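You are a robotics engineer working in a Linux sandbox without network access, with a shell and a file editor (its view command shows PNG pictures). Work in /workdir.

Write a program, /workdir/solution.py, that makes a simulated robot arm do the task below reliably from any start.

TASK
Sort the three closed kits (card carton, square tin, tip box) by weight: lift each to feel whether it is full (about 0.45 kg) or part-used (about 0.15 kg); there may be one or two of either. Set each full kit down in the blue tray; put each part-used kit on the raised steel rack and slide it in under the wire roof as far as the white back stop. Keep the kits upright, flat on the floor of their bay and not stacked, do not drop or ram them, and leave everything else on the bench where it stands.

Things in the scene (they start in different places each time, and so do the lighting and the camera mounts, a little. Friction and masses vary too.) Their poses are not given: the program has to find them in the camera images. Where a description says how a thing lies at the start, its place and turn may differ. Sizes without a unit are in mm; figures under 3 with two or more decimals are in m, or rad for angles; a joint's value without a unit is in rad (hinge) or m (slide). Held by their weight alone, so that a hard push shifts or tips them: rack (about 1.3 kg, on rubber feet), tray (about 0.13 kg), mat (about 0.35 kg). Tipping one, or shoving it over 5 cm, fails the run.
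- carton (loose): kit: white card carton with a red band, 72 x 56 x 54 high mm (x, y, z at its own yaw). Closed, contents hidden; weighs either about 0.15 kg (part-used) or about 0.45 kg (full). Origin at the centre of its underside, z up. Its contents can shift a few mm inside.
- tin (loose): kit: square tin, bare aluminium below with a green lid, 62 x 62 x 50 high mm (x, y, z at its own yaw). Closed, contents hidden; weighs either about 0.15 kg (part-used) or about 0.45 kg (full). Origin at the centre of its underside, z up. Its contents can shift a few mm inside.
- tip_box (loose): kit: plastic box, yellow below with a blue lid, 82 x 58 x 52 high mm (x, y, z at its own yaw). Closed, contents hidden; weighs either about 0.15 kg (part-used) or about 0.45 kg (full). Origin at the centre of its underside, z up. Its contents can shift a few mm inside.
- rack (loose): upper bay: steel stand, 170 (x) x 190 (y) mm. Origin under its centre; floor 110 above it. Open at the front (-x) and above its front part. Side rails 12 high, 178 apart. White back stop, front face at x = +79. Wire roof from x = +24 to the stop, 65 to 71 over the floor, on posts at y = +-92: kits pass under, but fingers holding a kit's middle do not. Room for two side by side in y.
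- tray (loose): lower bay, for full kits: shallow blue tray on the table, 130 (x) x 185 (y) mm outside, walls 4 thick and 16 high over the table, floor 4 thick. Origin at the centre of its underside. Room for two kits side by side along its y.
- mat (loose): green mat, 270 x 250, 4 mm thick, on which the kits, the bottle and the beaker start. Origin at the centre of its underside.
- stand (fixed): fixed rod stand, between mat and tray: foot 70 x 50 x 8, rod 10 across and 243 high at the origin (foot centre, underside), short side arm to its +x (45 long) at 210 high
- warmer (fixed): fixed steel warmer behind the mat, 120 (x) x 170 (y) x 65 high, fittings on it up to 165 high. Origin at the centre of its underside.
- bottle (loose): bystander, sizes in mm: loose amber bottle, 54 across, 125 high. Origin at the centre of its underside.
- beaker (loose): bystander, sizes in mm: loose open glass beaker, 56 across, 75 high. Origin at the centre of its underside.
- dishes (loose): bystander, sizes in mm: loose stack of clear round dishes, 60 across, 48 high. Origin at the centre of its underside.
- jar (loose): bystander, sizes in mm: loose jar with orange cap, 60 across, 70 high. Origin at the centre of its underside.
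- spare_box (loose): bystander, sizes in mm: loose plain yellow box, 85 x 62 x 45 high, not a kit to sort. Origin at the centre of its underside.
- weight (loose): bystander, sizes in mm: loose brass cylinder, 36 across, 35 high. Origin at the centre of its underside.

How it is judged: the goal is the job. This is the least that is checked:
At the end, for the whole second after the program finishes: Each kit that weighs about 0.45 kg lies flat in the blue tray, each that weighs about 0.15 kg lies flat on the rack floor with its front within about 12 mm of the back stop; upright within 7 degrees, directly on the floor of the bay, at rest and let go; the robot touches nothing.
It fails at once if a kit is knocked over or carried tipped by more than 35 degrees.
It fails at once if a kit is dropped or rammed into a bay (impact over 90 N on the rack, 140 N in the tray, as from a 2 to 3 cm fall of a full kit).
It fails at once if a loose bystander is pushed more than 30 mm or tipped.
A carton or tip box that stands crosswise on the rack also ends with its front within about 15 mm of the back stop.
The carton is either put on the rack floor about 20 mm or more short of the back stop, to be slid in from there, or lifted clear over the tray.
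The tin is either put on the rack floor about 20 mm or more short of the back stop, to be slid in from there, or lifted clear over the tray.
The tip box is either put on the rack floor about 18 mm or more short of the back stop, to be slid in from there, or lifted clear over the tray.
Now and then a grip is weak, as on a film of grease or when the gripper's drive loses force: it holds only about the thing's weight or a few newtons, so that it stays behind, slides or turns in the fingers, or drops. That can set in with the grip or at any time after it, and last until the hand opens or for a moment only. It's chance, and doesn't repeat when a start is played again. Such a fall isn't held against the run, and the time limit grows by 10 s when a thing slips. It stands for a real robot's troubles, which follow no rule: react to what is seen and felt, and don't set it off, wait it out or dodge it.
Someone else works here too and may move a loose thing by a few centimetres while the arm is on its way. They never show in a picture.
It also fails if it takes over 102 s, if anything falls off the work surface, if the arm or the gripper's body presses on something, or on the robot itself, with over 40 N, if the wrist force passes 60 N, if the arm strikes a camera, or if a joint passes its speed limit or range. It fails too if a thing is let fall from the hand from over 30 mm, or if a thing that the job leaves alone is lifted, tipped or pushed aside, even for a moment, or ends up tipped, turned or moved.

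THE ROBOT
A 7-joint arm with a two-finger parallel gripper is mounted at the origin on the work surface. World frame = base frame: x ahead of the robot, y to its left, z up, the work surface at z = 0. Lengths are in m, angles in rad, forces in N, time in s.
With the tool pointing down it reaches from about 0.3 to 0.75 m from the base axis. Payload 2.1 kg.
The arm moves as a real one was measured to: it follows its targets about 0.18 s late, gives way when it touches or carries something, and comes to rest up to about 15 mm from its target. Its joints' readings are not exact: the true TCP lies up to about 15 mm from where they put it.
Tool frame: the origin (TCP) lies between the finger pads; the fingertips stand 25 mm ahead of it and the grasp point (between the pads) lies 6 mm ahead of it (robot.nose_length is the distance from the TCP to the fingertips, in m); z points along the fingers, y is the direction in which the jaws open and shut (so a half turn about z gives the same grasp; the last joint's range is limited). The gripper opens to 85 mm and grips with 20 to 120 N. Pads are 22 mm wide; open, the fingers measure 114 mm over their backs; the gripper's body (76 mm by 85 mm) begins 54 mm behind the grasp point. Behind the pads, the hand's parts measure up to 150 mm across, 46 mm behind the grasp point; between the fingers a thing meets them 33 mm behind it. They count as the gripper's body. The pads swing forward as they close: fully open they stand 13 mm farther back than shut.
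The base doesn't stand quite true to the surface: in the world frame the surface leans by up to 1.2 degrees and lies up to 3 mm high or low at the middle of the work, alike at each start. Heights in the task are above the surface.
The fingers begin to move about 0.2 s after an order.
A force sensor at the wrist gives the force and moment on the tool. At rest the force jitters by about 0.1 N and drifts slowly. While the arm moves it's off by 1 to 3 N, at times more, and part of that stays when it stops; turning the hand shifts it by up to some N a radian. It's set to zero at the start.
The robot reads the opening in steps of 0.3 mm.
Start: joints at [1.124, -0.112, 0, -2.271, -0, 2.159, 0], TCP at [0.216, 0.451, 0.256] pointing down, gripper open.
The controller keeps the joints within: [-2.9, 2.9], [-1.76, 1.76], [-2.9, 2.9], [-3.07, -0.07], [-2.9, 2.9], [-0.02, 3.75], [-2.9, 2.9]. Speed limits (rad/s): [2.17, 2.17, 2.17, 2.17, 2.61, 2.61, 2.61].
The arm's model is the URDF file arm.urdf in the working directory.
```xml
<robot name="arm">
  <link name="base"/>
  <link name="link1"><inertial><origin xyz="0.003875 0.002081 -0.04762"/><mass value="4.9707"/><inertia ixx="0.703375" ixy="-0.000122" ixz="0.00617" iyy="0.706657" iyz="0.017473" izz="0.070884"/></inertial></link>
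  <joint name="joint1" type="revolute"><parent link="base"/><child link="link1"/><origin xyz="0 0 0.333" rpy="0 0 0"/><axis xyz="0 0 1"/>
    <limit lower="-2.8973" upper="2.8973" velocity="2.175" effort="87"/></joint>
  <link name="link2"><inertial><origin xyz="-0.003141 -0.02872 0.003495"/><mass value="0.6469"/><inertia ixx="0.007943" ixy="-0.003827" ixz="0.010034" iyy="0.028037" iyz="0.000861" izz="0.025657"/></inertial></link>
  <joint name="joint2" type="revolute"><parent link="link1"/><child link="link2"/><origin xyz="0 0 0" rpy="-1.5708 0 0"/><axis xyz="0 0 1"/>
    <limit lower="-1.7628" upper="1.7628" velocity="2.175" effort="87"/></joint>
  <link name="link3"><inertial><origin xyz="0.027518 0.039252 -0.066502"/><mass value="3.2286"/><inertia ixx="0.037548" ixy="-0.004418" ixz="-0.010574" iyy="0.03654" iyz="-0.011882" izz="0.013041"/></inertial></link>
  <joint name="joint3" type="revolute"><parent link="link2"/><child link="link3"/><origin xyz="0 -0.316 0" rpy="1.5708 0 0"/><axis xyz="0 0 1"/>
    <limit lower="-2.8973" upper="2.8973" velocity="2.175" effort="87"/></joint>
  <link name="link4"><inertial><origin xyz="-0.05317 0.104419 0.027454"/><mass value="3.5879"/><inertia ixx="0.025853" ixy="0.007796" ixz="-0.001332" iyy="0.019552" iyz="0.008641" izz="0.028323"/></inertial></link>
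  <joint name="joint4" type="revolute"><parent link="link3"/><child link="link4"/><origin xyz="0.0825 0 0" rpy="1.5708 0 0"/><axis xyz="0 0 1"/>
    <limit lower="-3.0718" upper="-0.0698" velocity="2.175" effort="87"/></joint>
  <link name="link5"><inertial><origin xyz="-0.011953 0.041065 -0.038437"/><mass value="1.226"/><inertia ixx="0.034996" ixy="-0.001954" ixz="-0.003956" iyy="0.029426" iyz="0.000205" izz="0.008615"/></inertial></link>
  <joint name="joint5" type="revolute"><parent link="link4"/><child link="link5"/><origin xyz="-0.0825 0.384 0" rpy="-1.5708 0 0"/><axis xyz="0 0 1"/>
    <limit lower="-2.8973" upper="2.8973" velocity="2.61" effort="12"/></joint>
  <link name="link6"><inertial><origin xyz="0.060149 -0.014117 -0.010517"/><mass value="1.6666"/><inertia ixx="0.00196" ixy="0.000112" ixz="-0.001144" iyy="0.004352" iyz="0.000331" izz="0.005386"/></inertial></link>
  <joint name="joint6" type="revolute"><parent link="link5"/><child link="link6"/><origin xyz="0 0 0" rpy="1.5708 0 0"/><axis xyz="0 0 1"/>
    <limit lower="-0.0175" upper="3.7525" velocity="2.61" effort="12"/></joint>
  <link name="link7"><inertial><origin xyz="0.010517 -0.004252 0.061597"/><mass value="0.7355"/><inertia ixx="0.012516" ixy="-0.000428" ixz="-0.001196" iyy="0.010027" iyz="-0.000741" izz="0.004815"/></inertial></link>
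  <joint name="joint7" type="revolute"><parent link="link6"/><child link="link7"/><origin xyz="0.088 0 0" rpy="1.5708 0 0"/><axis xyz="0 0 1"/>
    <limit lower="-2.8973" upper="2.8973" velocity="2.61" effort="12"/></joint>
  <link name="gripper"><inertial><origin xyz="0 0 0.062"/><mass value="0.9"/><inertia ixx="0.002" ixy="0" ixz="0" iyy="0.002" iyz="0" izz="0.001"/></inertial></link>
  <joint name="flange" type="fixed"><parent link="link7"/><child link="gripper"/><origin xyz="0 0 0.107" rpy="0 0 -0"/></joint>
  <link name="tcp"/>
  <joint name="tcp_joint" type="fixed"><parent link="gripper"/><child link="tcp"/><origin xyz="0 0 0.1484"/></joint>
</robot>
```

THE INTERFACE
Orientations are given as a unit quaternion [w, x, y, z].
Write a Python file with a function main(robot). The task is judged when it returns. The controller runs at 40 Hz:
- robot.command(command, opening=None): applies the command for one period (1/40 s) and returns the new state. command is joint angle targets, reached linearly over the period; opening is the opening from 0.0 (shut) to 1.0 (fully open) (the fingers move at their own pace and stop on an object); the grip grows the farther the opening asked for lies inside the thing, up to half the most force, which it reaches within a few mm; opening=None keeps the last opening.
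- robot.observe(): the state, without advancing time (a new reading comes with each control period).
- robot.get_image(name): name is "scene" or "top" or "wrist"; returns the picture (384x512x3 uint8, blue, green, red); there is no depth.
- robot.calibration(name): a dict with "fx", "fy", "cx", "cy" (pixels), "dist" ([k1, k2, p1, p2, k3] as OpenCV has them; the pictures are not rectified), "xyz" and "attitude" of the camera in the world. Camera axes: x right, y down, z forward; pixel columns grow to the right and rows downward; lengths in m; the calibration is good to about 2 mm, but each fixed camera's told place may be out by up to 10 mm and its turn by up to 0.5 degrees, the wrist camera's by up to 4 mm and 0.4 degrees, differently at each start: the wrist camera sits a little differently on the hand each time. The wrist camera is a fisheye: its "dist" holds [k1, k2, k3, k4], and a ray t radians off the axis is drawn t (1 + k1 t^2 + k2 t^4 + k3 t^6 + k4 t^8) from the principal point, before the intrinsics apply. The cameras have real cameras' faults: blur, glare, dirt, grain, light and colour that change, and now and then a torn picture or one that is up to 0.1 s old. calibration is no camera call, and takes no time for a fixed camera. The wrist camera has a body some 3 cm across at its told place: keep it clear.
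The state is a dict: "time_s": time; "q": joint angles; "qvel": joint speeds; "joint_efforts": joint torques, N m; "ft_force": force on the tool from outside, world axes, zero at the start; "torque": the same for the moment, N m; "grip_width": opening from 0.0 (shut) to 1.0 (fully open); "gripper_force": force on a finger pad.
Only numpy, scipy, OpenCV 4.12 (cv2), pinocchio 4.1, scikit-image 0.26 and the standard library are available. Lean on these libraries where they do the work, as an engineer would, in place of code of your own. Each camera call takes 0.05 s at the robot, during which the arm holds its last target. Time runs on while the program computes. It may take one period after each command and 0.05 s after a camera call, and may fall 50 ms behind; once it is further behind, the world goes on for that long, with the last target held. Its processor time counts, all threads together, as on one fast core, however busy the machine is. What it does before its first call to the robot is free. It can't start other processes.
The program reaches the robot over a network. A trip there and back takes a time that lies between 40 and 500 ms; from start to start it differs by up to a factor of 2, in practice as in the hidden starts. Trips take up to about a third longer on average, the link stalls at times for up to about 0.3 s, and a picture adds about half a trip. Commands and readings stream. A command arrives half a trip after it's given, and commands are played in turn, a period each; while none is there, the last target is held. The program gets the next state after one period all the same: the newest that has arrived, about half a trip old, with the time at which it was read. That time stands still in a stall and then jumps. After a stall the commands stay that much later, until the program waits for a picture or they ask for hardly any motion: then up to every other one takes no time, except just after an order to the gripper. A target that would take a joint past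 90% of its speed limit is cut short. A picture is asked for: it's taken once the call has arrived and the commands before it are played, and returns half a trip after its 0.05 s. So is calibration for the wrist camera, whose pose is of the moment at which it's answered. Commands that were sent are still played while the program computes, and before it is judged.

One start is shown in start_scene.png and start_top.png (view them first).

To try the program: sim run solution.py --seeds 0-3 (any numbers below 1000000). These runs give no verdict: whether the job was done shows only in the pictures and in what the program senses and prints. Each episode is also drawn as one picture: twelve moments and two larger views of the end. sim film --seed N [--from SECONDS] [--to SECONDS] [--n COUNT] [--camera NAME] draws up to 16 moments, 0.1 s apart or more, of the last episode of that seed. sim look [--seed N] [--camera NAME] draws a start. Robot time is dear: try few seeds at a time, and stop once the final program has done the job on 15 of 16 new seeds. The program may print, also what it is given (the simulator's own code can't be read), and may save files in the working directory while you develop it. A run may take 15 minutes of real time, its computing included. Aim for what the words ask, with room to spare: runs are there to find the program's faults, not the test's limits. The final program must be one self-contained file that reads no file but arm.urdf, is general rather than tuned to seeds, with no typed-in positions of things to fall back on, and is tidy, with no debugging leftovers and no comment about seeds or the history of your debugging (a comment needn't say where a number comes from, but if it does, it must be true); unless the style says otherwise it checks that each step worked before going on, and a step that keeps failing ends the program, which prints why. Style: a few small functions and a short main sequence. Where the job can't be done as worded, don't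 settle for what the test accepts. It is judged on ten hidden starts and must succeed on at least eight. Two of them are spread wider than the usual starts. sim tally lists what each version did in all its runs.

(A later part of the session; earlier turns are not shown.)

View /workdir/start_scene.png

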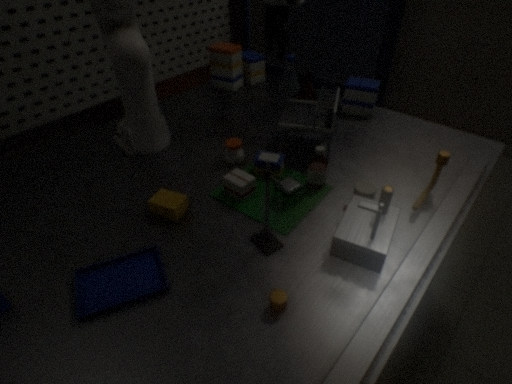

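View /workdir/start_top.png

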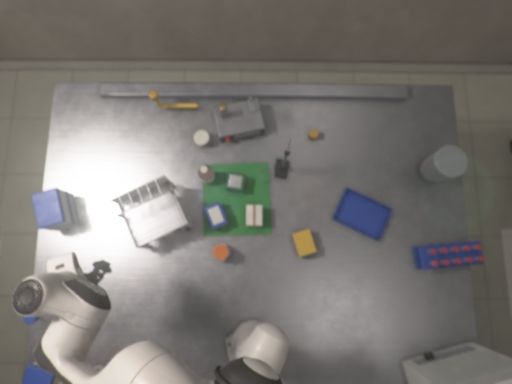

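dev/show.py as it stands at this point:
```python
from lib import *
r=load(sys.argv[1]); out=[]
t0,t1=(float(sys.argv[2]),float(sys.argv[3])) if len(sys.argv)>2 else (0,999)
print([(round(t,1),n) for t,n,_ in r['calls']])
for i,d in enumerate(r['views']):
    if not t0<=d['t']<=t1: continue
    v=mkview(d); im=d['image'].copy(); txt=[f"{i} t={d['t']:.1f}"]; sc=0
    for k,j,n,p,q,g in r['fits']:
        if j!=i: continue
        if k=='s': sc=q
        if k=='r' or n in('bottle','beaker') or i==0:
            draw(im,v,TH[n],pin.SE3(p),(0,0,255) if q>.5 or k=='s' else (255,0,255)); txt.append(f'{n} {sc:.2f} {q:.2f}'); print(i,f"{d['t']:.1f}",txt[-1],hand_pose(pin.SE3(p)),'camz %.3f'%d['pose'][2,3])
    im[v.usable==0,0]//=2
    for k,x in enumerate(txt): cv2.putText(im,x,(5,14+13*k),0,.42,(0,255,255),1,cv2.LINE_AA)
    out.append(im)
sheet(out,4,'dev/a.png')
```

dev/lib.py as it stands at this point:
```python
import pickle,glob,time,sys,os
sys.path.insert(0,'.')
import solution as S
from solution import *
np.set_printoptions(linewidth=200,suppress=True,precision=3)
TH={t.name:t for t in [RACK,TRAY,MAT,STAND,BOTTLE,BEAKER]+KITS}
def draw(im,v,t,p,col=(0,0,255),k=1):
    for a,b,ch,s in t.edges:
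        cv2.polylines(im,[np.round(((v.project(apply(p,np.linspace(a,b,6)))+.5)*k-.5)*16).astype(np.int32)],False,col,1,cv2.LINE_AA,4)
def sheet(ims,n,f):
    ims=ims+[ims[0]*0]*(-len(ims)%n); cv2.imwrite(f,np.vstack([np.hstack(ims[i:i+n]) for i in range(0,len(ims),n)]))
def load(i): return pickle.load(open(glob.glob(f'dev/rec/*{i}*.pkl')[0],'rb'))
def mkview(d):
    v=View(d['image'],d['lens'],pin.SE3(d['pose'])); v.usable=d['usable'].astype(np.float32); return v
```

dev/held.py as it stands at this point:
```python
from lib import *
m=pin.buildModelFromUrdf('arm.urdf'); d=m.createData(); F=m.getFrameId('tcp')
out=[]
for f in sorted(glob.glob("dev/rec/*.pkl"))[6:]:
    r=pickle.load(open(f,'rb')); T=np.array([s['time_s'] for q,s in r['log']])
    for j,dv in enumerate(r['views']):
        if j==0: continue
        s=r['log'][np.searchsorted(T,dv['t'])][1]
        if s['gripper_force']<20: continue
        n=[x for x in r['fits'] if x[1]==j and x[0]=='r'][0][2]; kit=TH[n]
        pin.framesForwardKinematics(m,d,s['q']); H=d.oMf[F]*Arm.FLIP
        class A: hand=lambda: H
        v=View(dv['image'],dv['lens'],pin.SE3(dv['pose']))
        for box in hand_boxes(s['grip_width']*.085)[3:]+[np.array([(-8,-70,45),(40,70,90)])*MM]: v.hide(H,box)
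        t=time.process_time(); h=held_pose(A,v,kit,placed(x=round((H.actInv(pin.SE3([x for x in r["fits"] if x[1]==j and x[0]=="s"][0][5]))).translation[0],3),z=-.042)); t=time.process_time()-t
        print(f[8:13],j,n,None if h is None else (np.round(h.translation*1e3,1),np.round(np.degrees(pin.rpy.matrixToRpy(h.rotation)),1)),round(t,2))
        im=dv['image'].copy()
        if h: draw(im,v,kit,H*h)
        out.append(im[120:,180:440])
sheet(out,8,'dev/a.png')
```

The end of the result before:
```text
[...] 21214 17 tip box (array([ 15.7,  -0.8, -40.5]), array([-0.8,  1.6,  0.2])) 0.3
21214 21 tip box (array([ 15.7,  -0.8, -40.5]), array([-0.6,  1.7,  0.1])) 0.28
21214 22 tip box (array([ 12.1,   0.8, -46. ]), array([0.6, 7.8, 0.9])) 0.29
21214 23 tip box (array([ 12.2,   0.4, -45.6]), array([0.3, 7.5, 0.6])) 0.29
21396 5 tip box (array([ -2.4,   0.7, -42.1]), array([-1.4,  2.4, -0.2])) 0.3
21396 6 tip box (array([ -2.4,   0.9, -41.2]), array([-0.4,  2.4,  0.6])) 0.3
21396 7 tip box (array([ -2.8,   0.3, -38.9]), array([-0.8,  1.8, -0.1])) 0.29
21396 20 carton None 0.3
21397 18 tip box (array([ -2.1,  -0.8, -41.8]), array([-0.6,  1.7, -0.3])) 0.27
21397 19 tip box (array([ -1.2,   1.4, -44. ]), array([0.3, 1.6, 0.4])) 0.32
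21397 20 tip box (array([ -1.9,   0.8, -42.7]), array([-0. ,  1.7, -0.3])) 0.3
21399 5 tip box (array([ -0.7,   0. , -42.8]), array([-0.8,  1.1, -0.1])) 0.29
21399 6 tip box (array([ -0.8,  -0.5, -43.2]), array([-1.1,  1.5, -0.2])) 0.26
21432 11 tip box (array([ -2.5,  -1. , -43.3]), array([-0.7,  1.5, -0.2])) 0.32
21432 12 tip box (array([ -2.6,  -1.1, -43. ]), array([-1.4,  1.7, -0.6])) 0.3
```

```bash
cd /workdir; for z in 33 36; do sed -i "s/rectangle(83, 59, [0-9]*,/rectangle(83, 59, $z,/" solution.py; echo $z; python dev/held.py | grep 'tip box' | sed 's/array//g; s/[][(),]/ /g' | awk '{n++; x+=$5; p+=$9; if($9*$9>m)m=$9*$9} END{print x/n,p/n,sqrt(m)}'; done; python dev/show.py 21397 10 17 | tail -n +2; cp dev/a.png dev/b.png;  python dev/show.py 21182 13 19 | tail -n +2; python -c "
import cv2,numpy as np; cv2.imwrite('dev/a.png',np.vstack([cv2.imread('dev/b.png'),cv2.imread('dev/a.png')]))"
```

View /workdir/dev/a.png

```text
33
-1.93333 3.025 11.1
36
-2.09444 2.76667 12.4
4 10.2 carton 0.12 0.98 [ 0.465 -0.025  0.03   0.32  -0.012] camz 0.190
5 13.1 carton 0.11 0.51 [0.416 0.28  0.16  0.406 0.001] camz 0.321
5 13.1 rack 0.28 0.62 [0.412 0.316 0.005 0.435 0.002] camz 0.321
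6 14.2 carton 0.11 0.58 [0.403 0.261 0.153 0.4   0.015] camz 0.311
6 14.2 rack 0.26 0.56 [ 0.411  0.317  0.004  0.443 -0.   ] camz 0.311
7 16.4 rack 0.27 0.42 [0.412 0.319 0.002 0.469 0.001] camz 0.274
6 15.2 tip box 0.29 1.00 [0.427 0.303 0.159 0.171 0.02 ] camz 0.319
6 15.2 rack 0.24 0.61 [0.441 0.334 0.004 0.187 0.001] camz 0.319
7 16.2 tip box 0.28 1.00 [0.419 0.284 0.149 0.182 0.02 ] camz 0.309
7 16.2 rack 0.24 0.55 [0.439 0.332 0.005 0.155 0.004] camz 0.309
8 18.4 rack 0.19 0.21 [ 0.444  0.331  0.005  0.248 -0.   ] camz 0.274
```

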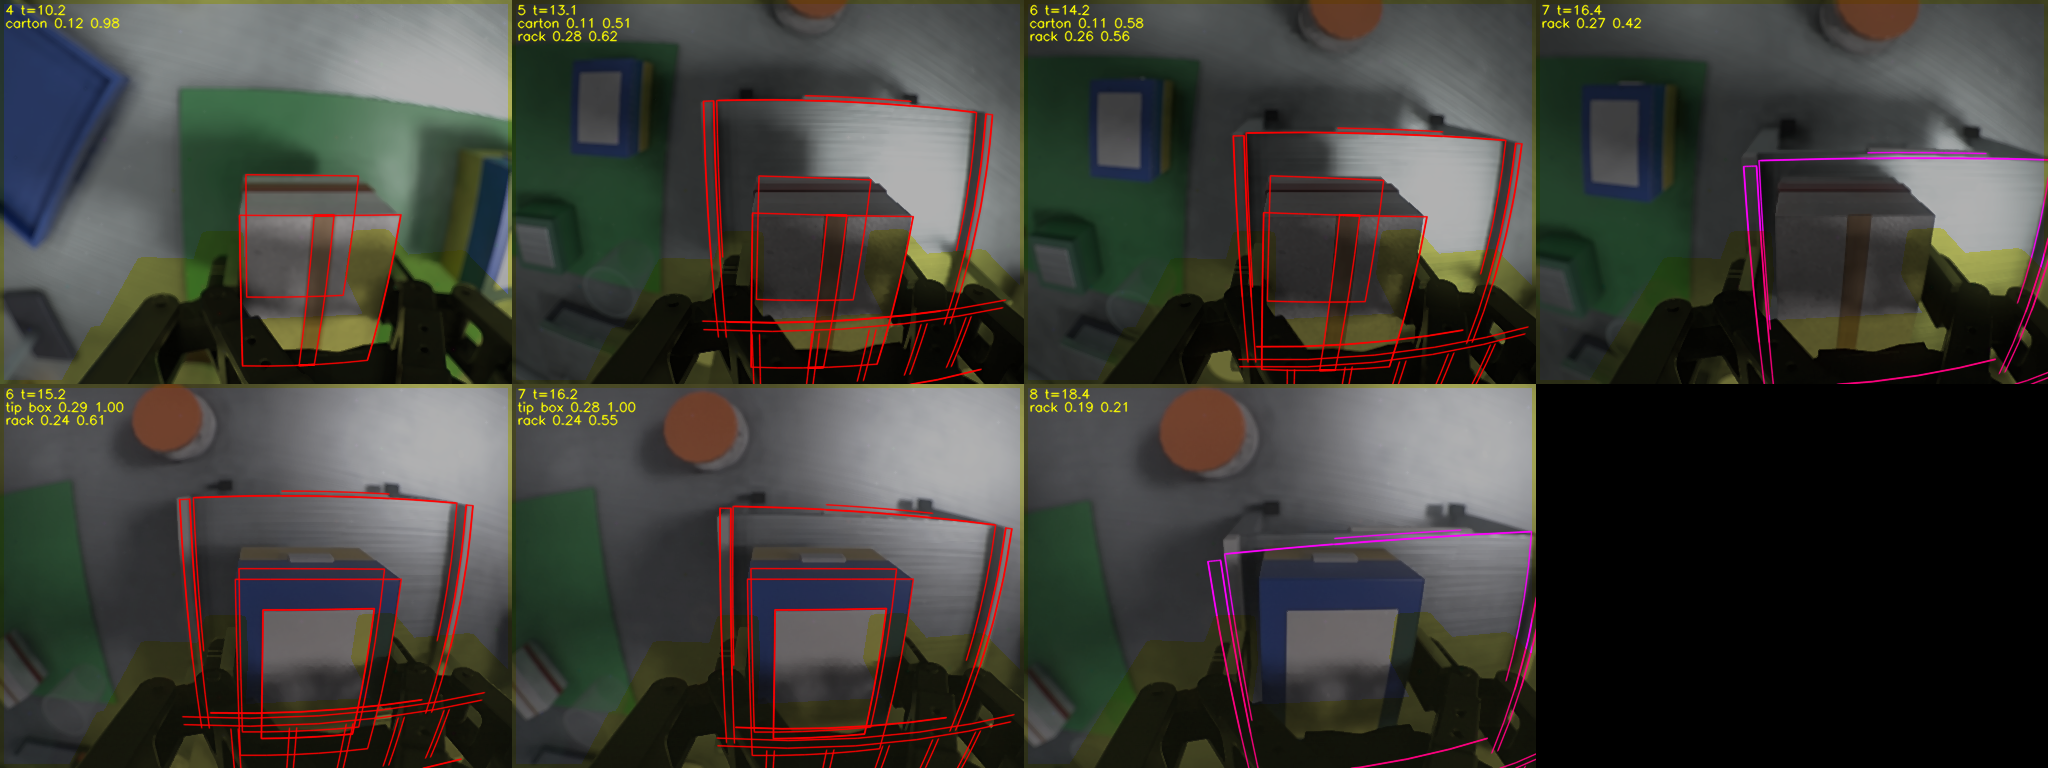

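```bash
cd /workdir; for z in 27 24 21; do sed -i "s/rectangle(83, 59, [0-9]*,/rectangle(83, 59, $z,/" solution.py; echo $z; python dev/held.py | grep 'tip box' | sed 's/array//g; s/[][(),]/ /g' | awk '{n++; x+=$5; p+=$9; if($9*$9>m)m=$9*$9} END{print x/n,p/n,sqrt(m)}'; done
cat > dev/feet.py <<'E'
from lib import *
out=[]
for f in sorted(glob.glob('dev/rec/*.pkl'))[6:]:
    r=pickle.load(open(f,'rb'))
    l=[x for x in r['fits'] if x[0]=='r' and x[2]=='rack' and .3<r['views'][x[1]]['pose'][2,3]<.4 and x[4]>.68]
    if not l: continue
    d=r['views'][l[0][1]]; v=mkview(d); P=level(pin.SE3(l[0][3]))
    X,Y=np.meshgrid(np.arange(-.11,-.05,.00025),np.arange(-.12,.12,.00025),indexing='ij')
    im=cv2.convertScaleAbs(cv2.remap(d['image'],v.project(apply(P,np.dstack([X,Y,X*0+.004]))).astype(np.float32),None,2),alpha=1.6); im[::40,::4]=(0,0,255); im[::4,::40]=(0,0,255); out.append(im)
sheet(out[:10],2,'dev/a.png')
E
python dev/feet.py
```

View /workdir/dev/a.png

```text
27
1.03333 1.09167 10.3
24
2.65 -0.202778 8.3
21
3.24167 -1.73889 3.2
```

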